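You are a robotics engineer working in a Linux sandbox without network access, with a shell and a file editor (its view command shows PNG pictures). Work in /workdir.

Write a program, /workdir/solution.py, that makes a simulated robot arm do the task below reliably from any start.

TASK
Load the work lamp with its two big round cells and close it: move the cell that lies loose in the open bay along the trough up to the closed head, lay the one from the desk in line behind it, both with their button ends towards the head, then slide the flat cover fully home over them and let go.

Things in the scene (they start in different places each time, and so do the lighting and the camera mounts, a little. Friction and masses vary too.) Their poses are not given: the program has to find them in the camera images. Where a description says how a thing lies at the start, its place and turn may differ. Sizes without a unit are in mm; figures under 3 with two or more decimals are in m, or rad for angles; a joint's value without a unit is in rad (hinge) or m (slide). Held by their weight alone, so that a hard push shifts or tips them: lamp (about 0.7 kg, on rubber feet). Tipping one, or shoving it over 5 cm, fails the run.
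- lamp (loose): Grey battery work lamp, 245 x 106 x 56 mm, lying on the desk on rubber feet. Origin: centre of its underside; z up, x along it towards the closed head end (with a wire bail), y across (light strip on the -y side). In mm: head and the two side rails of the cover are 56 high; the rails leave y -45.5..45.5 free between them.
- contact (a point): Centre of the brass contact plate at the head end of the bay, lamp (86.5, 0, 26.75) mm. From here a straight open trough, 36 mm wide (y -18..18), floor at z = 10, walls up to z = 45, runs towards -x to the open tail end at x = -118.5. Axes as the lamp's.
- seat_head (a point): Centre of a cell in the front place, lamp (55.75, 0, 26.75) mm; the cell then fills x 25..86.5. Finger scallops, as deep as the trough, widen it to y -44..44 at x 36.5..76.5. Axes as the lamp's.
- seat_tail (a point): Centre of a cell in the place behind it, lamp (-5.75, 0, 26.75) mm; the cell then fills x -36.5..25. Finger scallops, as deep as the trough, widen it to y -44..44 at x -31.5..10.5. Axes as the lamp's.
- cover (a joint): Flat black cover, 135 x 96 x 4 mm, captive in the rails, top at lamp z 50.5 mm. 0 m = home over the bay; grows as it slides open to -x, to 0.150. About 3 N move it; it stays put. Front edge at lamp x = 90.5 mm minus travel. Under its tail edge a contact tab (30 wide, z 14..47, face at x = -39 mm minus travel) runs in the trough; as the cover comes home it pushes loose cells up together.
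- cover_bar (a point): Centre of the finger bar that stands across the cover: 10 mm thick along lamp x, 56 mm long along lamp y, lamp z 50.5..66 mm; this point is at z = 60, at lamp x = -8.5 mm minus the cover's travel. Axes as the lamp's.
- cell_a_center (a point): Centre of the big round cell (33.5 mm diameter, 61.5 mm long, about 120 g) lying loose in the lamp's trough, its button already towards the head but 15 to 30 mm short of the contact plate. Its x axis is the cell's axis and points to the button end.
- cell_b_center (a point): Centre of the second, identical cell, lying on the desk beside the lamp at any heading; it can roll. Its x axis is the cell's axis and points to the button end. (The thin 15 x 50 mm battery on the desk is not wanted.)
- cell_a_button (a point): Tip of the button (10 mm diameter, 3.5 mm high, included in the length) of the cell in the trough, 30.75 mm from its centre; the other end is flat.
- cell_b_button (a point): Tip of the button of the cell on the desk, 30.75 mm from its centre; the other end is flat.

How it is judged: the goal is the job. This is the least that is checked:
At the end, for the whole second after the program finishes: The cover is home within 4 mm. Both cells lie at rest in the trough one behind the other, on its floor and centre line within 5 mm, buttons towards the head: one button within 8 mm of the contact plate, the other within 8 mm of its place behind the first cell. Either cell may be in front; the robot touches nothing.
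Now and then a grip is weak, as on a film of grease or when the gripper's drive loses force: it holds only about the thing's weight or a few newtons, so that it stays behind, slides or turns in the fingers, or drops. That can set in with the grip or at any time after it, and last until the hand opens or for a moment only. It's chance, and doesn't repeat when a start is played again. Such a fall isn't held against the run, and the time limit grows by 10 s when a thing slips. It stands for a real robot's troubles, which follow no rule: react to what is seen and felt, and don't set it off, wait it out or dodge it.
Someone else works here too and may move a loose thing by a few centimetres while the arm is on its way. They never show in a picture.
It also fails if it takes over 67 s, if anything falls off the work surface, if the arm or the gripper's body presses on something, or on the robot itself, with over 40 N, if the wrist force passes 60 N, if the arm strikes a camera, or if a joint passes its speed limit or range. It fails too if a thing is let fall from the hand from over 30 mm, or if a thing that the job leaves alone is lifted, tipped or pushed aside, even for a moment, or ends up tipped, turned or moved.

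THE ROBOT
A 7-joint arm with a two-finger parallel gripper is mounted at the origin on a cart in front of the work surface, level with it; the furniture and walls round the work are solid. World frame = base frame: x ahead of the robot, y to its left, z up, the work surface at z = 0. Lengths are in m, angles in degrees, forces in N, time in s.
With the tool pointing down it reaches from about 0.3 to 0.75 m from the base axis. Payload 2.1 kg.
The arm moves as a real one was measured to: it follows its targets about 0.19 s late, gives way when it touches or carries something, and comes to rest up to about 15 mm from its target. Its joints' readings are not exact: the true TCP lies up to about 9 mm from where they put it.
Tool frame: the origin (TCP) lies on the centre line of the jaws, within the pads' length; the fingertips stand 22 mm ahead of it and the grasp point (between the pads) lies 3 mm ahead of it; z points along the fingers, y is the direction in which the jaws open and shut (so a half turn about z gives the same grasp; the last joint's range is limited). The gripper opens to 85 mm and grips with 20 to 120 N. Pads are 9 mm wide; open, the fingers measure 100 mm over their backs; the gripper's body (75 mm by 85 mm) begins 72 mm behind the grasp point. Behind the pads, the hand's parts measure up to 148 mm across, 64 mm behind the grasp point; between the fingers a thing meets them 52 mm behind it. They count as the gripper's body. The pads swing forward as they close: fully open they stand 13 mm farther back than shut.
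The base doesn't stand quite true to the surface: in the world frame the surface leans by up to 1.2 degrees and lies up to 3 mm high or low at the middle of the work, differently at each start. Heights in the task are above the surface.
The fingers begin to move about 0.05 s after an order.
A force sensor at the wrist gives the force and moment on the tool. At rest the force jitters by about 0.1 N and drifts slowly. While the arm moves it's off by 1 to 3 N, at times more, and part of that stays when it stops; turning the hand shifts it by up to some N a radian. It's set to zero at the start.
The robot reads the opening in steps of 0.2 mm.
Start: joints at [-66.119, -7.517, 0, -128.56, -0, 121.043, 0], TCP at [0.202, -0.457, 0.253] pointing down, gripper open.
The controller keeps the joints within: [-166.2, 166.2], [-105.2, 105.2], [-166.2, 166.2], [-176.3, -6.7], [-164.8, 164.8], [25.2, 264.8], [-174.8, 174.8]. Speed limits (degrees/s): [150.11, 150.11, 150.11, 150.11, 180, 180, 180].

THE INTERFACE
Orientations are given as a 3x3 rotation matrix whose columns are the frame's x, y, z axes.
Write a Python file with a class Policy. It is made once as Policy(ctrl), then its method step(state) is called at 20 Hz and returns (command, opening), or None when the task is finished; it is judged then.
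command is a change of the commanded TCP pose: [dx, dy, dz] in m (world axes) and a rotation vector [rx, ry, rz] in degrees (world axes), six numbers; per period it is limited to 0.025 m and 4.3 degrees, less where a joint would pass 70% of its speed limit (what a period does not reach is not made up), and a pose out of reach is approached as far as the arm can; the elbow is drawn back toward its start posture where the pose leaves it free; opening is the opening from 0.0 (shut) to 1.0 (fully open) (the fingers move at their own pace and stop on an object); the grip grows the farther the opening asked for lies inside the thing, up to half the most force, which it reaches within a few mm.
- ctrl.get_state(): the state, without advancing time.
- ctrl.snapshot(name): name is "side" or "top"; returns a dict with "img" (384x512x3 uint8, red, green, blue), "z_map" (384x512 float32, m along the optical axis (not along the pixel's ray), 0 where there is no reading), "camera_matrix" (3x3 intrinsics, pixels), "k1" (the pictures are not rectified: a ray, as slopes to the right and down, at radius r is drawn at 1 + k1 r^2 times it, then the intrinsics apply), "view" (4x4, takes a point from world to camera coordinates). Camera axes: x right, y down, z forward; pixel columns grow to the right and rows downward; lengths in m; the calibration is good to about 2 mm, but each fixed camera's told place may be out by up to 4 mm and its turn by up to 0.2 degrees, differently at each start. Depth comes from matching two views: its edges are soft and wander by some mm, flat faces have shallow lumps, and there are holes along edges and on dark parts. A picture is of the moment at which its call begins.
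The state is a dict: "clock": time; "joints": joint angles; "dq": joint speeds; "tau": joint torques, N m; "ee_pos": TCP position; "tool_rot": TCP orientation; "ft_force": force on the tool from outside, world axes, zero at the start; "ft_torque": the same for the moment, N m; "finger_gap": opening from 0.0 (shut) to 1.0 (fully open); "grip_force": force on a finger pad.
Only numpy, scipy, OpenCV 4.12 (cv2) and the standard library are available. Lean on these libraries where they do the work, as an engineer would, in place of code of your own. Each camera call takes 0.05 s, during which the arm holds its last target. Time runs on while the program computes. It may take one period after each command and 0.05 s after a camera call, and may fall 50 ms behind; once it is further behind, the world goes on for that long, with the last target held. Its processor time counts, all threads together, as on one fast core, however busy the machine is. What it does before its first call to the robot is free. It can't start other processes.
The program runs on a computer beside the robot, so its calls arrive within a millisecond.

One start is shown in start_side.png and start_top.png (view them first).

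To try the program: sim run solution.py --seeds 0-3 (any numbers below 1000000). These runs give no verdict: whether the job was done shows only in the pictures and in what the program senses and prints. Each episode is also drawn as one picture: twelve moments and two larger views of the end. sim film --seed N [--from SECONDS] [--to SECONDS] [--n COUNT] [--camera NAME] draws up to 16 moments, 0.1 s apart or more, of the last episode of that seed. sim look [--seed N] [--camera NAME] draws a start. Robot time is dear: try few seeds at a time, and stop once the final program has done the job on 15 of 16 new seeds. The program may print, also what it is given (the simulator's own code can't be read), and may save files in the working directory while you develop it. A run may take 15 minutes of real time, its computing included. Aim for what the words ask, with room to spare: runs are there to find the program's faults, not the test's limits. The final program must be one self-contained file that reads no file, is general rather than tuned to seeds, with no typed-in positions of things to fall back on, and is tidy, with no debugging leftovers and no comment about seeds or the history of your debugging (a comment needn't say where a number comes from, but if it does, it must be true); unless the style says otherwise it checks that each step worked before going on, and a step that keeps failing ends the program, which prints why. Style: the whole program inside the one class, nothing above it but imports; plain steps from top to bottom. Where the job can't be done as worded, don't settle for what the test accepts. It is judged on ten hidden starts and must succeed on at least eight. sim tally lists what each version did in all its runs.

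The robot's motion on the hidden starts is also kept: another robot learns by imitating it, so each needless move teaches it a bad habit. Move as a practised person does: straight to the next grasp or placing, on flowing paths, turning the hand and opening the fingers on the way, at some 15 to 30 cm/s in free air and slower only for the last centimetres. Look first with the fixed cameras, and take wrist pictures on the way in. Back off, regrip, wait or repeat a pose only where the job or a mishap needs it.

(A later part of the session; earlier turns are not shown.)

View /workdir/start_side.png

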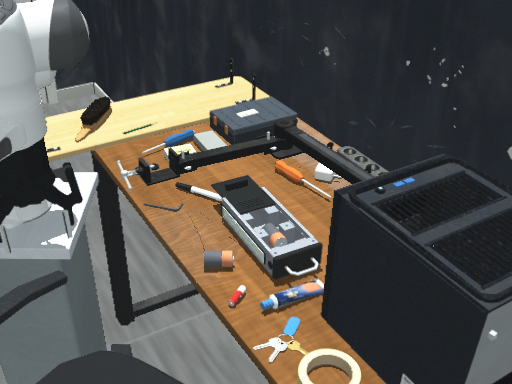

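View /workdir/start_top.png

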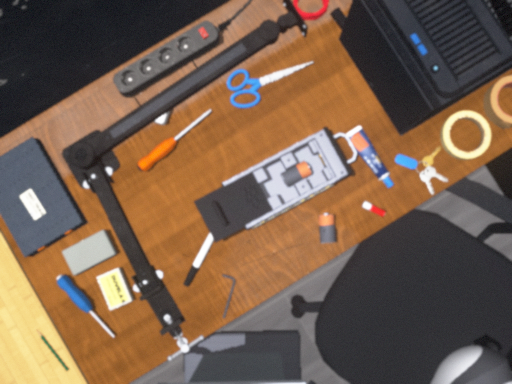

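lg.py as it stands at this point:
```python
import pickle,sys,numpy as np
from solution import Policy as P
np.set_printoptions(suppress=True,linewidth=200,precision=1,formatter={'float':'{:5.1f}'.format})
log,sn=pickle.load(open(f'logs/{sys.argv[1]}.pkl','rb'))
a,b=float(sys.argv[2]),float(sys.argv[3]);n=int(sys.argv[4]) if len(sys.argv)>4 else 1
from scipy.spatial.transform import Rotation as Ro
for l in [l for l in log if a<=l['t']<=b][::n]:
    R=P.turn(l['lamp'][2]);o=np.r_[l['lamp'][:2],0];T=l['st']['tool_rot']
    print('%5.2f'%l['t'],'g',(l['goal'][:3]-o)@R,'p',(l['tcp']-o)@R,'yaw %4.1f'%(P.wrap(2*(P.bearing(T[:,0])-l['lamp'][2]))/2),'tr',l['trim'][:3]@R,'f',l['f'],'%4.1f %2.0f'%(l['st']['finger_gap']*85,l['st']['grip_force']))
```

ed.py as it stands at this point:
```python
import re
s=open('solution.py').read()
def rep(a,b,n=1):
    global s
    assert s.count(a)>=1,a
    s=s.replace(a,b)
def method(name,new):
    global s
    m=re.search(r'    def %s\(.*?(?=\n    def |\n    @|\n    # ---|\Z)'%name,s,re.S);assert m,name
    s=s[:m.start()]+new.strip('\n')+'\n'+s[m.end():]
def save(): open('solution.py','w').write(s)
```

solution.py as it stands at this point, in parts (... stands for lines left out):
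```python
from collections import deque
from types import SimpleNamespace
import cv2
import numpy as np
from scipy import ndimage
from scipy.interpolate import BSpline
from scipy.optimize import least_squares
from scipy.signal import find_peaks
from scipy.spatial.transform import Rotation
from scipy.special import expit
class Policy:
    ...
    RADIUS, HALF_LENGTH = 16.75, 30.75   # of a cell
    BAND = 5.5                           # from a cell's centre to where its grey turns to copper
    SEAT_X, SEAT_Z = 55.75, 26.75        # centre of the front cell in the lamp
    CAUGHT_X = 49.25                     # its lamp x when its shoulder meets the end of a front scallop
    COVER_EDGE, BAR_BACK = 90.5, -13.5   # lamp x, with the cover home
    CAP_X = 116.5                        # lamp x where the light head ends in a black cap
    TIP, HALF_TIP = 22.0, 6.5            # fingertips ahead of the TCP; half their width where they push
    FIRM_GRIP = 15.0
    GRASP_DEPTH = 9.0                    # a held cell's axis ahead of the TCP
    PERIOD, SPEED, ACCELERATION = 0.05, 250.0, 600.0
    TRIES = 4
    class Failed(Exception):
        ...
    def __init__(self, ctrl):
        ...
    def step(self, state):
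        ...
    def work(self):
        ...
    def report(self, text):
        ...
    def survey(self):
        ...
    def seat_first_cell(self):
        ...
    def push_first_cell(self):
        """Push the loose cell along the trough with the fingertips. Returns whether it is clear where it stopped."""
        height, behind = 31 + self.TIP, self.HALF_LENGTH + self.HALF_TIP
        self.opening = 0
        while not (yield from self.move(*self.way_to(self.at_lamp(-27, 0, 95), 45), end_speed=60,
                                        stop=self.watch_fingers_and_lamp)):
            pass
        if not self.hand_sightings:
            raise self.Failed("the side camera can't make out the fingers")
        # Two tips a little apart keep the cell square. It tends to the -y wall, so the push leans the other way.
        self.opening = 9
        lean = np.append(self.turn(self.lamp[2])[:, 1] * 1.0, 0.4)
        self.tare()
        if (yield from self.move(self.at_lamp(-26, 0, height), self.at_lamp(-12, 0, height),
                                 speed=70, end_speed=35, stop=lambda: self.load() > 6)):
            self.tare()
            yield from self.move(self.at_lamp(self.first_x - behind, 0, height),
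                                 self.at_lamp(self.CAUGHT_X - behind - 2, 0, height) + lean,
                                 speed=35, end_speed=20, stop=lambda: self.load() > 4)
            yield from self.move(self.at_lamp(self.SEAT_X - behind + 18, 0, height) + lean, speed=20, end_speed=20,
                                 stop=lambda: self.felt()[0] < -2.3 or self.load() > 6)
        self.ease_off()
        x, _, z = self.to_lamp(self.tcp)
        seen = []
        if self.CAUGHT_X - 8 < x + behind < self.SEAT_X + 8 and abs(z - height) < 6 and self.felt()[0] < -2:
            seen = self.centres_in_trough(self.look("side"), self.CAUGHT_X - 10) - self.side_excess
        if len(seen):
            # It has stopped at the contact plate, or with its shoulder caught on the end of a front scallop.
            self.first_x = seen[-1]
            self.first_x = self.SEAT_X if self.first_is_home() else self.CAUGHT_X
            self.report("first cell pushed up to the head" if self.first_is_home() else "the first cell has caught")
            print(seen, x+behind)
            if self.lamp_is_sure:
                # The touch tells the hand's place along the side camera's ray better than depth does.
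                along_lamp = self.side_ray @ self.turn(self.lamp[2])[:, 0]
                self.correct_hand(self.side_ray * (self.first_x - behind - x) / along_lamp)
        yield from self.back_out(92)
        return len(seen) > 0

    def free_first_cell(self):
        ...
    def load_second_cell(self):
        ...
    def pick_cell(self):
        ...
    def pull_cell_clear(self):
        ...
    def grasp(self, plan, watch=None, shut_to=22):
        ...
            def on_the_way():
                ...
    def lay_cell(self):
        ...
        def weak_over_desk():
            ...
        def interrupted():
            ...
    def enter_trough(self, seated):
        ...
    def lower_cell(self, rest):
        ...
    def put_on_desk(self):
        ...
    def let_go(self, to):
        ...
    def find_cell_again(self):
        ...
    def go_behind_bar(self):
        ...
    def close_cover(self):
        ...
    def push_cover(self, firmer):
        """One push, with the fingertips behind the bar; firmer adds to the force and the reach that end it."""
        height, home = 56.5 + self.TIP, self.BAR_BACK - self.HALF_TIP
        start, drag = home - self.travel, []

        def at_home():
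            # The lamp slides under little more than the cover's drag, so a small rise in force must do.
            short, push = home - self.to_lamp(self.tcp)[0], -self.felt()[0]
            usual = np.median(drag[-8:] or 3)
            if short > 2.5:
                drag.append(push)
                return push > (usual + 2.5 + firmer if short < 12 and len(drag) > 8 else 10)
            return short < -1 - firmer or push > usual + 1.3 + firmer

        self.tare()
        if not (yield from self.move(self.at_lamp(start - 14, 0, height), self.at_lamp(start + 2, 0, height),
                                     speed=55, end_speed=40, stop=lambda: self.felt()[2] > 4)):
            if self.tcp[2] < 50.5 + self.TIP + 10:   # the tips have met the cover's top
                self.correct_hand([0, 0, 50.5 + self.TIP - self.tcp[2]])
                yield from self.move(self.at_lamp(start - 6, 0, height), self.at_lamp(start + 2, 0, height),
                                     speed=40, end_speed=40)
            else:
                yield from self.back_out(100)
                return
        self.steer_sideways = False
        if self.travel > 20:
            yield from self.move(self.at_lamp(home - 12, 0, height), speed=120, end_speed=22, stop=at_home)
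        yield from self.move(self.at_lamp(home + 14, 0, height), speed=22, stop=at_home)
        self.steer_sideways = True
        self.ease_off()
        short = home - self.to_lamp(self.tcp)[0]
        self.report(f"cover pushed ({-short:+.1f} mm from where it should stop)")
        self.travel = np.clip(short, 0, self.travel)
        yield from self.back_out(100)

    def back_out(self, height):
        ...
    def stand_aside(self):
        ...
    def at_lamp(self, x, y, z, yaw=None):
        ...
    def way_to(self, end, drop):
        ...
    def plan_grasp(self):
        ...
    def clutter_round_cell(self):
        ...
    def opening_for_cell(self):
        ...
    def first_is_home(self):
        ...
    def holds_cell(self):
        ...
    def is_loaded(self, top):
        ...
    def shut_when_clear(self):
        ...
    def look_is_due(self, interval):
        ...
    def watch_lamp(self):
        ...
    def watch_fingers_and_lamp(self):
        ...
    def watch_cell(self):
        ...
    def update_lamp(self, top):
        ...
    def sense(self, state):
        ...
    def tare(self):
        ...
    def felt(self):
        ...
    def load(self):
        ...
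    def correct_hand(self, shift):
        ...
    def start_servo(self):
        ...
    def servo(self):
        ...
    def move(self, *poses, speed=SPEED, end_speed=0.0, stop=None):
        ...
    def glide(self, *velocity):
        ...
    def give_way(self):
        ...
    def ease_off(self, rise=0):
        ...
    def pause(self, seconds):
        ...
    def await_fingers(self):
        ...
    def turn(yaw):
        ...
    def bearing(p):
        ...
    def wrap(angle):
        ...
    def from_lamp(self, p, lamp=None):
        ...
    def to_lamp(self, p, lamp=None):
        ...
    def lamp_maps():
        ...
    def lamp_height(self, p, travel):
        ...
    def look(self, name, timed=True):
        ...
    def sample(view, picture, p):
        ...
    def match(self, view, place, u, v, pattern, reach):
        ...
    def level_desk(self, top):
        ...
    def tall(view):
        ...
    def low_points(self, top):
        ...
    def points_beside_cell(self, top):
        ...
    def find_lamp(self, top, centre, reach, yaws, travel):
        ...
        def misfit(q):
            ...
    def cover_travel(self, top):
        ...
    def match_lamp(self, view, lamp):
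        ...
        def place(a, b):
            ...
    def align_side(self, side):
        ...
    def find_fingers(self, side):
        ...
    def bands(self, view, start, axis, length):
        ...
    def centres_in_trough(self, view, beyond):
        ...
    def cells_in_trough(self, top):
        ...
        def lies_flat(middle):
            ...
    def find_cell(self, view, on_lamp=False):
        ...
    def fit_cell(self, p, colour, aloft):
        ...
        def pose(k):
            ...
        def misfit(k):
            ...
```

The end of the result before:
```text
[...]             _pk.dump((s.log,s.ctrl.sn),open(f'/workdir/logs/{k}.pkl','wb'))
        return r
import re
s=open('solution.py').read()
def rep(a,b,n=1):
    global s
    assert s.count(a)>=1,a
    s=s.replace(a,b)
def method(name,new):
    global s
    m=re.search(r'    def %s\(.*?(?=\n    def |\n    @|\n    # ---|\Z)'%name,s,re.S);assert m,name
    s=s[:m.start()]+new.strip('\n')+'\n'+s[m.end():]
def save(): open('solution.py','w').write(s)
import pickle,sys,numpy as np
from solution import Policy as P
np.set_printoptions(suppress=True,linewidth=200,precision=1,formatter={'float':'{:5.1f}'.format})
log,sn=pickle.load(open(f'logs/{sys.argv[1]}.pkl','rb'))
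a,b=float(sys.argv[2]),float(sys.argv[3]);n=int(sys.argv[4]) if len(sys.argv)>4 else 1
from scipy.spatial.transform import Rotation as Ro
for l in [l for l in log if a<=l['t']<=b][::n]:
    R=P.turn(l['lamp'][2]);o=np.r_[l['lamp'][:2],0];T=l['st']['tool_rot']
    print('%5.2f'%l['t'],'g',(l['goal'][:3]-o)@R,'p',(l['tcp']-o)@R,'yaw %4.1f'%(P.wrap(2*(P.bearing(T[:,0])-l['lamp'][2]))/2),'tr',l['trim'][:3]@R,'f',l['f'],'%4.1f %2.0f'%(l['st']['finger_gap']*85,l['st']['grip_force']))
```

```bash
cd /workdir && ls logs | sort -n | tail -5; for n in 26 27 28; do python -c "
import pickle,numpy as np
log,sn=pickle.load(open('logs/$n.pkl','rb'));print($n,log[0]['lamp'],log[-1]['lamp'],log[-1]['t'])"; done; python lg.py 28 13 19.5 1; sim tally
```

```text
24.pkl
25.pkl
26.pkl
27.pkl
28.pkl
26 [585.06246461 -31.45861981 -57.98045475] [588.22179478 -34.46804217 -57.73949259] 19.1333
27 [613.82437063 -16.12789185 -57.86154118] [616.47740914 -17.30444266 -57.61457019] 19.6333
28 [624.59956869 -43.81844834 -71.57028389] [628.80010422 -49.47735407 -71.45099749] 22.85
13.00 g [ -8.8   1.3  76.2] p [ -8.0   1.7  36.0] yaw -0.3 tr [ -2.0  -0.0   1.7] f [ -0.7  -0.1  -1.1] 49.9  0
13.05 g [ -8.8   1.3  84.4] p [ -7.4   3.2  40.1] yaw -0.3 tr [ -2.2  -0.4   2.5] f [ -0.4  -0.3  -1.6] 49.9  0
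13.10 g [ -8.8   1.3  85.0] p [ -7.0   4.3  46.3] yaw -0.3 tr [ -2.4  -0.8   3.1] f [ -0.3   0.1  -0.8] 49.9  0
13.15 g [ -8.8   1.3  93.5] p [ -6.8   4.8  54.8] yaw -0.3 tr [ -2.5  -1.2   3.4] f [ -0.9  -0.5  -1.1] 49.9  0
13.20 g [ -8.8   1.3 100.2] p [ -6.6   5.2  65.0] yaw -0.3 tr [ -2.7  -1.5   3.6] f [ -0.0  -0.4  -0.8] 49.9  0
13.25 g [ -8.8   1.3 105.4] p [ -6.5   5.5  75.5] yaw -0.3 tr [ -3.0  -1.9   3.5] f [ -1.1   0.3   0.2] 49.9  0
13.30 g [ -8.8   1.3 109.1] p [ -6.5   5.4  85.5] yaw -0.3 tr [ -3.2  -2.2   3.2] f [  0.0   0.6  -0.0] 49.9  0
13.35 g [-10.0   1.3 111.8] p [ -6.7   5.0  94.8] yaw -0.3 tr [ -3.4  -2.5   2.6] f [  0.8   0.5   1.1] 44.0  0
13.40 g [-13.8   1.3 114.0] p [ -7.0   4.4 102.8] yaw -0.3 tr [ -3.6  -2.8   1.7] f [  0.2  -1.1   0.6] 36.6  0
13.45 g [-19.6   1.2 115.7] p [ -7.3   3.6 109.2] yaw -0.3 tr [ -3.7  -2.9   0.7] f [  0.0   0.5   1.3] 29.3  0
13.50 g [-27.0   1.2 117.1] p [ -7.9   2.6 113.7] yaw -0.2 tr [ -3.8  -2.9  -0.3] f [ -0.2  -0.1   1.1] 21.6  0
13.55 g [-35.9   1.1 118.1] p [ -9.0   1.3 116.4] yaw -0.2 tr [ -3.8  -2.7  -0.9] f [  0.6  -0.4   0.6] 14.3  0
13.60 g [-46.4   1.0 118.9] p [-11.2  -0.0 117.4] yaw -0.1 tr [ -3.8  -2.4  -1.1] f [  0.7   0.1   0.4]  6.9  0
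13.65 g [-58.3   0.9 119.5] p [-15.0  -1.5 117.2] yaw  0.1 tr [ -3.7  -2.0  -0.8] f [  1.2  -1.1   0.2]  0.5  0
13.70 g [-70.8   0.8 119.8] p [-20.5  -2.9 116.3] yaw  0.4 tr [ -3.7  -1.6  -0.3] f [  1.3  -0.7  -0.1]  0.0  0
13.75 g [-83.3   0.7 120.0] p [-27.8  -4.1 115.1] yaw  0.8 tr [ -3.7  -1.2   0.2] f [  1.7  -0.2  -0.3]  0.0  0
13.80 g [-95.8   0.6 120.0] p [-37.0  -4.8 114.1] yaw  1.0 tr [ -3.7  -0.9   0.7] f [  1.3   0.1   0.3]  0.0  0
13.85 g [-108.3   0.5 119.7] p [-48.1  -5.0 113.4] yaw  1.1 tr [ -3.7  -0.6   1.1] f [  0.4  -0.3  -0.9]  0.0  0
13.90 g [-120.8   0.4 119.0] p [-60.7  -4.7 113.2] yaw  1.2 tr [ -3.7  -0.4   1.5] f [  0.2  -0.8  -1.2]  0.0  0
13.95 g [-133.3   0.3 117.8] p [-74.4  -4.2 113.4] yaw  1.3 tr [ -3.6  -0.2   1.8] f [ -0.3  -0.9  -0.9]  0.0  0
14.00 g [-144.3   0.2 116.1] p [-88.5  -3.7 113.9] yaw  1.3 tr [ -3.5  -0.1   2.1] f [ -0.1  -0.7  -0.9]  0.0  0
14.05 g [-153.6   0.1 113.9] p [-102.7  -3.2 114.5] yaw  1.3 tr [ -3.4   0.0   2.3] f [  0.1  -1.1   0.1]  0.0  0
14.10 g [-161.2   0.1 111.0] p [-116.6  -2.6 114.9] yaw  1.3 tr [ -3.3   0.1   2.5] f [ -1.0  -0.3   0.7]  0.0  0
14.15 g [-166.8   0.0 107.5] p [-129.9  -2.1 114.8] yaw  1.3 tr [ -3.1   0.2   2.6] f [ -1.2  -0.5   1.6]  0.0  0
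14.20 g [-170.2   0.0 103.6] p [-142.1  -1.5 114.3] yaw  1.3 tr [ -2.9   0.3   2.8] f [ -1.5  -1.0   1.5]  0.0  0
14.25 g [-171.6   0.0  99.9] p [-152.8  -0.9 113.0] yaw  1.2 tr [ -2.7   0.3   2.8] f [ -0.9  -1.0   0.8]  0.0  0
14.30 g [-171.8  -0.0  98.0] p [-161.8  -0.4 111.1] yaw  1.2 tr [ -2.6   0.3   2.9] f [ -1.4  -0.6  -0.2]  0.0  0
14.40 g [-171.9  -0.0  92.5] p [-173.6  -0.9 106.7] yaw  1.1 tr [ -2.5   0.5   2.5] f [ -0.6   1.1  -0.5]  0.0  0
14.45 g [-171.9  -0.0  89.8] p [-176.5  -1.5 104.5] yaw  1.0 tr [ -2.4   0.9   2.0] f [ -0.2   0.2  -1.7]  0.0  0
14.50 g [-171.9  -0.0  87.0] p [-177.6  -1.9 102.6] yaw  0.9 tr [ -2.3   1.4   1.2] f [  0.3   0.1  -0.8]  0.0  0
14.55 g [-171.8  -0.0  84.3] p [-177.5  -2.0 100.7] yaw  0.8 tr [ -2.2   1.8   0.6] f [  0.2   0.6  -0.6]  0.0  0
14.60 g [-170.5  -0.0  81.9] p [-176.8  -1.8  98.5] yaw  0.7 tr [ -2.1   2.0  -0.0] f [  0.2   0.3  -0.6]  0.0  0
14.65 g [-168.2  -0.0  80.4] p [-175.9  -1.4  95.7] yaw  0.5 tr [ -1.8   2.0  -0.5] f [  0.6   0.1  -0.5]  0.0  0
14.70 g [-165.6  -0.0  79.5] p [-174.9  -1.0  92.4] yaw  0.4 tr [ -1.5   2.0  -0.8] f [  0.6   0.2   0.1]  0.0  0
14.75 g [-162.9  -0.0  78.9] p [-174.0  -0.8  88.8] yaw  0.3 tr [ -1.2   2.0  -0.9] f [  0.3   0.0  -0.5]  0.0  0
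14.80 g [-160.2  -0.0  78.6] p [-172.8  -0.8  85.3] yaw  0.1 tr [ -0.9   2.0  -0.8] f [  0.1   0.4  -0.3]  0.0  0
14.85 g [-157.4  -0.0  78.5] p [-171.2  -0.9  82.1] yaw -0.0 tr [ -0.6   2.2  -0.5] f [  0.6   1.1  -0.5]  0.0  0
14.90 g [-155.8  -0.0  78.5] p [-169.3  -1.2  79.4] yaw -0.2 tr [ -0.4   2.5  -0.1] f [  0.3   0.7  -0.0]  0.0  0
14.95 g [-152.3   0.0  78.5] p [-166.9  -1.6  77.4] yaw -0.4 tr [ -0.2   2.5   0.4] f [  0.8   0.5  -0.4]  0.0  0
15.05 g [-140.3   0.0  78.5] p [-161.8  -2.1  75.7] yaw -0.6 tr [  0.2   2.5   0.9] f [  0.8   0.5  -0.4]  0.0  0
15.10 g [-134.3   0.0  78.5] p [-159.3  -2.0  75.8] yaw -1.1 tr [  0.6   2.5   1.2] f [  0.7   0.6  -0.1]  0.0  0
15.15 g [-128.3   0.0  78.5] p [-157.1  -1.7  76.1] yaw -1.3 tr [  1.1   2.5   1.4] f [ -1.8   0.1  -1.5] -0.0  1
15.20 g [-122.3   0.0  78.5] p [-155.3  -1.7  76.2] yaw -1.2 tr [  1.8   2.5   1.5] f [ -2.4  -0.3  -1.6] -0.0  1
15.25 g [-116.3   0.0  78.5] p [-152.5  -1.6  76.1] yaw -1.2 tr [  2.7   2.5   1.7] f [ -2.6  -0.8  -1.2] -0.0  1
15.30 g [-110.3   0.0  78.5] p [-148.5  -1.5  76.1] yaw -1.1 tr [  3.7   2.5   1.9] f [ -2.4  -0.2  -0.5] -0.0  1
15.40 g [-98.3   0.0  78.5] p [-137.1  -1.1  76.3] yaw -0.9 tr [  4.8   2.5   2.1] f [ -3.4   0.2  -1.8] -0.0  1
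15.45 g [-92.3   0.0  78.5] p [-130.2  -0.8  76.3] yaw -0.8 tr [  5.8   2.5   2.3] f [ -3.2   0.3  -2.5] -0.0  1
15.50 g [-86.3   0.0  78.5] p [-123.2  -0.6  76.2] yaw -0.7 tr [  6.8   2.5   2.6] f [ -3.0  -0.4  -1.5] -0.0  1
15.55 g [-80.3   0.0  78.5] p [-116.2  -0.4  76.3] yaw -0.7 tr [  7.5   2.5   2.8] f [ -2.7  -1.1  -1.5] -0.0  1
15.60 g [-74.3   0.0  78.5] p [-108.6  -0.1  76.3] yaw -0.6 tr [  7.9   2.5   3.0] f [ -2.7  -1.1  -2.2] -0.0  1
15.65 g [-68.3   0.0  78.5] p [-100.8   0.2  76.4] yaw -0.5 tr [  8.2   2.5   3.2] f [ -2.0  -1.1  -1.8] -0.0  1
15.75 g [-56.3   0.0  78.5] p [-85.3   0.4  76.5] yaw -0.5 tr [  8.2   2.5   3.4] f [ -1.3   0.6  -2.6] -0.0  1
15.80 g [-50.3   0.0  78.5] p [-78.0   0.5  76.5] yaw -0.4 tr [  8.2   2.5   3.7] f [ -1.1   0.6  -2.4] -0.0  1
15.85 g [-44.3   0.0  78.5] p [-71.6   0.5  76.5] yaw -0.4 tr [  8.1   2.5   3.9] f [ -2.4   0.3  -1.5] -0.0  1
15.90 g [-38.9   0.0  78.5] p [-65.6   0.5  76.5] yaw -0.3 tr [  8.0   2.5   4.1] f [ -3.0  -0.1  -1.9] -0.0  1
15.95 g [-35.2   0.0  78.5] p [-59.6   0.4  76.6] yaw -0.2 tr [  7.9   2.5   4.3] f [ -2.3  -1.1  -2.1] -0.0  1
16.00 g [-33.0   0.0  78.5] p [-53.4   0.3  76.8] yaw -0.2 tr [  7.8   2.5   4.5] f [ -3.7  -1.0  -1.7] -0.0  1
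16.10 g [-32.0   0.0  78.5] p [-41.5   0.2  77.0] yaw -0.1 tr [  7.7   2.5   4.6] f [ -2.1  -0.5  -1.9]  0.0  1
16.15 g [-30.9  -0.0  78.5] p [-36.5   0.1  77.1] yaw -0.1 tr [  7.6   2.5   4.8] f [ -2.0   0.2  -1.6]  0.0  1
16.20 g [-29.8  -0.0  78.5] p [-32.6   0.1  77.1] yaw -0.1 tr [  7.4   2.5   5.0] f [ -1.2   0.1  -2.4]  0.0  1
16.25 g [-28.7  -0.0  78.5] p [-29.9   0.1  77.1] yaw -0.1 tr [  7.2   2.5   5.2] f [ -1.5  -0.3  -2.2]  0.0  1
16.30 g [-27.6  -0.0  78.5] p [-28.3   0.1  77.1] yaw -0.1 tr [  7.0   2.5   5.4] f [ -1.6  -0.4  -1.8]  0.0  1
16.35 g [-26.5  -0.0  78.5] p [-27.4   0.1  77.2] yaw -0.0 tr [  6.8   2.5   5.6] f [ -1.5  -0.6  -2.5]  0.0  1
16.45 g [-24.3  -0.0  78.5] p [-26.7   0.2  77.4] yaw -0.0 tr [  6.6   2.5   5.8] f [ -1.6  -0.3  -1.8]  0.0  1
16.50 g [-23.2  -0.0  78.5] p [-26.5   0.3  77.6] yaw  0.1 tr [  6.4   2.5   5.9] f [ -1.9  -0.3  -1.6]  0.0  1
16.55 g [-22.1  -0.0  78.5] p [-26.1   0.4  77.8] yaw  0.1 tr [  6.3   2.5   5.9] f [ -2.1  -0.1  -1.9]  0.0  1
16.60 g [-21.0  -0.0  78.5] p [-25.6   0.5  78.1] yaw  0.1 tr [  6.2   2.5   5.9] f [ -2.0  -0.5  -1.8]  0.0  1
16.65 g [-19.9  -0.0  78.5] p [-24.9   0.6  78.3] yaw  0.1 tr [  6.2   2.5   5.8] f [ -2.2  -0.2  -1.6]  0.0  1
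16.70 g [-18.8  -0.0  78.5] p [-24.1   0.7  78.6] yaw  0.1 tr [  6.1   2.5   5.8] f [ -2.0   0.0  -2.0]  0.0  1
16.80 g [-16.6  -0.0  78.5] p [-22.0   0.7  78.7] yaw  0.1 tr [  6.2   2.5   5.7] f [ -1.8   0.1  -1.9]  0.0  1
16.85 g [-15.5  -0.0  78.5] p [-20.9   0.7  78.7] yaw  0.1 tr [  6.2   2.5   5.7] f [ -1.6  -0.3  -1.6]  0.0  1
16.90 g [-14.4  -0.0  78.5] p [-19.8   0.7  78.7] yaw  0.1 tr [  6.3   2.5   5.7] f [ -1.8  -0.5  -1.5]  0.0  1
16.95 g [-20.1   0.6  79.3] p [-18.7   0.6  78.7] yaw  0.1 tr [  6.3   2.2   5.6] f [ -2.2  -0.4  -1.5]  0.0  1
17.00 g [-22.5   0.6  81.1] p [-17.6   0.6  78.7] yaw  0.1 tr [  6.3   2.1   5.6] f [ -1.7  -0.5  -1.7]  0.0  1
17.05 g [-25.1   0.6  84.7] p [-16.5   0.6  78.7] yaw  0.0 tr [  6.3   2.0   5.6] f [ -1.6  -0.1  -1.8]  0.0  1
17.10 g [-26.9   0.6  90.4] p [-16.0   0.5  78.8] yaw  0.0 tr [  6.3   2.0   5.6] f [ -1.3  -0.0  -2.0]  0.0  1
17.15 g [-27.7   0.6  97.9] p [-16.1   0.6  78.8] yaw  0.0 tr [  6.1   1.9   5.8] f [ -0.3  -0.0  -1.4]  0.0  0
17.20 g [-27.7   0.6 100.0] p [-16.1   0.8  79.5] yaw  0.0 tr [  5.4   1.8   6.1] f [  0.3   0.6  -1.5]  0.0  0
17.25 g [-27.7   0.6 109.0] p [-16.0   1.0  81.6] yaw  0.0 tr [  4.4   1.7   6.5] f [  1.2   0.7  -1.5]  0.0  0
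17.30 g [-27.7   0.6 117.7] p [-16.1   1.0  85.7] yaw  0.0 tr [  3.3   1.7   6.8] f [  0.9   1.0  -0.8]  0.0  0
17.35 g [-27.7   0.6 124.7] p [-16.3   1.0  91.6] yaw  0.0 tr [  2.0   1.7   6.9] f [  0.9   1.0  -1.2]  0.0  0
17.40 g [-27.7   0.6 130.3] p [-16.7   0.8  98.7] yaw  0.1 tr [  0.8   1.8   6.8] f [  1.0  -0.0  -1.0]  0.0  0
17.45 g [-27.7   0.6 134.4] p [-17.3   0.4 107.1] yaw  0.1 tr [ -0.3   1.9   6.6] f [  1.6   0.3  -1.4]  0.0  0
17.50 g [-28.1  -0.6 137.6] p [-18.2  -0.0 116.0] yaw  0.2 tr [ -1.2   2.1   6.1] f [  1.0  -0.2  -2.1]  0.0  0
17.55 g [-29.2  -4.0 140.6] p [-19.2  -0.3 124.7] yaw  0.2 tr [ -2.1   2.3   5.4] f [  0.4   0.7  -0.3]  0.0  0
17.60 g [-31.0  -9.4 143.1] p [-20.4  -0.4 132.5] yaw  0.3 tr [ -2.9   2.5   4.5] f [  1.3  -0.1   0.0]  0.0  0
17.65 g [-33.4 -16.5 145.2] p [-21.7  -0.5 139.0] yaw  0.4 tr [ -3.6   2.6   3.3] f [  1.3   0.8   0.1]  0.0  0
17.70 g [-36.2 -25.1 146.8] p [-23.1  -1.1 143.7] yaw  0.5 tr [ -4.2   2.6   2.1] f [  1.1   1.1   0.3]  0.0  0
17.75 g [-39.6 -35.2 148.1] p [-24.8  -2.8 146.7] yaw  0.6 tr [ -4.7   2.4   1.2] f [  0.7   1.8   0.5]  0.0  0
17.80 g [-43.4 -46.8 149.0] p [-27.0  -6.4 147.9] yaw  0.7 tr [ -4.9   2.2   0.9] f [  0.9   2.1   0.2]  0.0  0
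17.85 g [-47.4 -58.6 149.6] p [-29.9 -12.4 147.7] yaw  0.7 tr [ -5.1   2.1   1.0] f [  0.9   1.3  -1.6]  0.0  0
17.90 g [-51.3 -70.5 149.9] p [-33.4 -20.6 146.7] yaw  0.6 tr [ -5.1   2.2   1.3] f [  0.9   2.1  -0.6]  0.0  0
17.95 g [-55.2 -82.4 150.0] p [-37.4 -30.3 145.5] yaw  0.6 tr [ -5.1   2.4   1.7] f [  1.1   2.9  -0.4]  0.0  0
18.00 g [-59.1 -94.2 150.0] p [-41.7 -40.8 144.5] yaw  0.5 tr [ -5.0   2.5   2.1] f [  1.4   2.3   0.5]  0.0  0
18.05 g [-63.1 -106.1 150.0] p [-46.1 -51.9 143.9] yaw  0.5 tr [ -5.0   2.6   2.5] f [  1.5   2.1  -0.1]  0.0  0
18.10 g [-67.0 -118.0 150.0] p [-50.7 -63.2 143.7] yaw  0.4 tr [ -4.9   2.6   2.9] f [  0.5   1.4  -1.7]  0.0  0
18.15 g [-70.7 -129.2 150.0] p [-55.3 -74.8 144.0] yaw  0.4 tr [ -4.7   2.6   3.2] f [ -0.0   0.4  -0.9]  0.0  0
18.20 g [-74.0 -139.0 150.0] p [-59.9 -86.6 144.5] yaw  0.3 tr [ -4.5   2.5   3.5] f [  1.4   1.4  -0.6]  0.0  0
18.25 g [-76.7 -147.3 150.0] p [-64.4 -98.6 145.2] yaw  0.2 tr [ -4.3   2.5   3.8] f [  1.4   2.1  -0.2]  0.0  0
18.30 g [-79.0 -154.3 150.0] p [-68.7 -110.6 146.0] yaw  0.1 tr [ -4.1   2.4   3.9] f [  1.5  -0.1  -0.8]  0.0  0
18.35 g [-80.9 -159.8 150.0] p [-72.6 -122.1 147.0] yaw  0.0 tr [ -3.8   2.4   4.1] f [ -0.2  -0.3  -0.8]  0.0  0
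18.40 g [-82.2 -163.8 150.0] p [-76.1 -132.9 147.9] yaw -0.1 tr [ -3.5   2.4   4.2] f [  0.3   0.3  -0.3]  0.0  0
18.45 g [-83.1 -166.5 150.0] p [-79.1 -142.5 148.8] yaw -0.1 tr [ -3.1   2.4   4.2] f [  0.2  -1.0  -0.1]  0.0  0
18.50 g [-83.5 -167.7 150.0] p [-81.7 -150.9 149.7] yaw -0.2 tr [ -2.7   2.4   4.2] f [  0.7  -0.0   0.0]  0.0  0
18.55 g [-83.7 -168.3 150.0] p [-83.8 -157.7 150.6] yaw -0.3 tr [ -2.2   2.6   4.0] f [  0.5  -0.8   0.1]  0.0  0
18.60 g [-83.7 -168.3 150.0] p [-85.4 -163.0 151.4] yaw -0.3 tr [ -1.7   2.7   3.6] f [  0.7  -0.3  -1.3]  0.0  0
18.65 g [-83.7 -168.3 150.0] p [-86.4 -166.8 152.1] yaw -0.3 tr [ -1.1   2.9   3.2] f [  0.3   0.6  -0.7]  0.0  0
18.70 g [-83.7 -168.3 150.0] p [-87.0 -169.2 152.7] yaw -0.3 tr [ -0.6   3.2   2.6] f [  0.2  -0.3  -0.5]  0.0  0
18.75 g [-83.7 -168.3 150.0] p [-87.1 -170.5 153.1] yaw -0.3 tr [ -0.2   3.4   2.0] f [  0.9   0.1  -0.4]  0.0  0
18.80 g [-83.7 -168.3 150.0] p [-86.9 -171.1 153.3] yaw -0.3 tr [  0.1   3.6   1.6] f [  0.5   0.6  -0.3]  0.0  0
18.90 g [-89.0 -164.7 149.0] p [-93.1 -173.1 152.8] yaw -0.4 tr [  0.4   3.8   1.2] f [  0.6   0.2  -0.4]  0.0  0
19.00 g [-87.7 -160.5 148.2] p [-92.4 -173.1 152.3] yaw -0.3 tr [  0.7   4.3   0.9] f [  1.0   0.3  -0.8]  0.0  0
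19.05 g [-86.0 -154.8 147.2] p [-92.2 -173.1 152.2] yaw -0.3 tr [  1.1   5.0   0.5] f [  0.8  -0.3  -1.4]  0.0  0
19.10 g [-83.9 -147.7 145.9] p [-91.6 -171.8 152.2] yaw -0.3 tr [  1.4   5.7   0.1] f [  1.0   0.8  -0.6]  0.0  0
19.15 g [-81.3 -139.3 144.3] p [-90.5 -169.2 152.1] yaw -0.3 tr [  1.5   6.2  -0.4] f [  1.2   0.1  -0.7]  0.0  0
19.20 g [-78.3 -129.4 142.4] p [-88.8 -165.4 151.7] yaw -0.3 tr [  1.5   6.4  -0.8] f [  0.7  -0.2  -1.1]  0.0  0
19.25 g [-74.8 -118.1 140.2] p [-86.6 -160.2 151.3] yaw -0.3 tr [  1.4   6.5  -1.1] f [  0.8  -1.0  -0.2]  0.0  0
19.30 g [-71.2 -106.4 137.8] p [-83.8 -153.4 150.8] yaw -0.3 tr [  1.2   6.6  -1.5] f [  1.0  -0.7  -0.8]  0.0  0
19.35 g [-67.7 -94.7 135.2] p [-80.4 -145.1 150.3] yaw -0.3 tr [  0.9   6.6  -1.9] f [  0.0  -0.3  -0.7]  0.0  0
19.40 g [-64.1 -83.0 132.6] p [-76.6 -135.1 149.6] yaw -0.3 tr [  0.6   6.5  -2.4] f [  1.4  -1.1  -1.0]  0.0  0
19.45 g [-60.5 -71.3 129.8] p [-72.4 -123.7 148.5] yaw -0.2 tr [  0.3   6.3  -2.8] f [  0.8  -1.3  -0.3]  0.0  0
19.50 g [-57.0 -59.7 126.9] p [-68.2 -111.4 146.8] yaw -0.1 tr [  0.0   6.2  -3.2] f [  0.3  -1.2  -1.1]  0.0  0
versions 1-1: 2 runs
version 2, grab.py: 10 runs, on seeds 2-11; peak wrist force 0 N, highest fall 0 mm, largest shift of a thing to be left alone 0 mm
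version 3, probe.py: 1 runs, on seeds 0; peak wrist force 3 N, highest fall 0 mm, largest shift of a thing to be left alone 0 mm
version 4, dev.py: 2 runs, on seeds 0-1; peak wrist force 8 N, highest fall 0 mm, largest shift of a thing to be left alone 0 mm
version 5, dev.py: 4 runs, on seeds 2-5; peak wrist force 17 N, highest fall 0 mm, largest shift of a thing to be left alone 0 mm
version 6, dev.py: 2 runs, on seeds 4-5; peak wrist force 7 N, highest fall 0 mm, largest shift of a thing to be left alone 0 mm
version 7, dev.py: 4 runs, on seeds 2-5; peak wrist force 8 N, highest fall 0 mm, largest shift of a thing to be left alone 0 mm
version 8, dev.py: 4 runs, on seeds 0-3; peak wrist force 1 N, highest fall 0 mm, largest shift of a thing to be left alone 0 mm
version 9, dev.py: 6 runs, on seeds 3-8; peak wrist force 14 N, highest fall 0 mm, largest shift of a thing to be left alone 0 mm
version 10, dev.py: 2 runs, on seeds 3-4; peak wrist force 1 N, highest fall 0 mm, largest shift of a thing to be left alone 0 mm
version 11, dev.py: 2 runs, on seeds 3-4; peak wrist force 7 N, highest fall 0 mm, largest shift of a thing to be left alone 0 mm
version 12, dev.py: 4 runs, on seeds 6-9; peak wrist force 6 N, highest fall 0 mm, largest shift of a thing to be left alone 0 mm
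version 13, dev.py: 1 runs, on seeds 7; peak wrist force 6 N, highest fall 0 mm, largest shift of a thing to be left alone 0 mm
The program as it stands hasn't run.
```

```bash
cd /workdir && python - <<'E'
from ed import *
rep("speed=120, end_speed=22, stop=at_home)","speed=60, end_speed=22, stop=at_home)")
rep("            print(seen, x+behind)\n","")
rep("[:, 1] * 1.0, 0.4)","[:, 1], 0.4)")
rep("""            self.first_x = seen[-1]
            self.first_x = self.SEAT_X if self.first_is_home() else self.CAUGHT_X
""","""            self.first_x = min(self.SEAT_X, self.CAUGHT_X, key=lambda stop: abs(stop - seen[-1]))
""")
save()
E
cat solution.py devtail.py > dev.py; sim run dev.py --seeds 7-8; for n in 29 30; do python -c "
import pickle,numpy as np
log,sn=pickle.load(open('logs/$n.pkl','rb'));print($n,log[0]['lamp'],log[-1]['lamp'],log[-1]['t'])"; done
```

```text
seed 7: ran (21.1 s, 0.35 s of it while the program computed)
  peaks (forces smoothed over 0.04 s; joint_speed as a share of its limit): {'wrist_N': 6.6, 'joint_speed': 0.37}
  printed:
       fingers 2.8 [ 0.2  4.8 -1.2] [ 19. -91. 148.]
       fingers 3.1 [-0.6  5.9 -2.1] [-16. -31. 122.]
      5.4 s  first cell pushed up to the head
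     12.5 s  second cell set down in the trough
     14.3 s  both cells lie in the trough
     17.8 s  cover pushed (+1.6 mm from where it should stop)
     19.7 s  the lamp is seen 4 mm from where it was
     19.7 s  the cover is seen -0.8 mm open
     19.7 s  both cells are in and the cover is home
    log 29 lamp [624.6 -43.8 -71.6] travel 138 A 54.8 cell [ 480.  -35.   17. -144.] hs [-0.1  6.2 -2.1]
seed 8: ran (25.07 s, 0.37 s of it while the program computed)
  peaks (forces smoothed over 0.04 s; joint_speed as a share of its limit): {'wrist_N': 5.04, 'joint_speed': 0.43}
  printed:
       fingers 2.7 [-2.2  4.7  0.4] [  3. -94. 144.]
       fingers 3.0 [-2.6  4.6  1.3] [-22. -29. 121.]
      4.9 s  the first cell has caught
      8.6 s  first cell freed and slid up to the head
     12.0 s  the lamp is seen 4 mm from where it was
     16.2 s  second cell set down in the trough
     18.0 s  both cells lie in the trough
     21.7 s  cover pushed (+0.9 mm from where it should stop)
     23.6 s  the lamp is seen 5 mm from where it was
     23.6 s  the cover is seen -0.5 mm open
     23.6 s  both cells are in and the cover is home
    log 30 lamp [585.1 -31.5 -58. ] travel 148 A 55.2 cell [ 460. -117.   17. -159.] hs [-2.3  7.5 -0.9]
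seed 7 drawn, picture: /workdir/pics/film_46_7.png
seed 8 drawn, picture: /workdir/pics/film_46_8.png
2 run
29 [624.59956869 -43.81844834 -71.57028389] [626.92896119 -46.36388173 -71.3831214 ] 19.675
30 [585.06246461 -31.45861981 -57.98045475] [588.27626298 -37.13171546 -57.54952395] 23.6167
```

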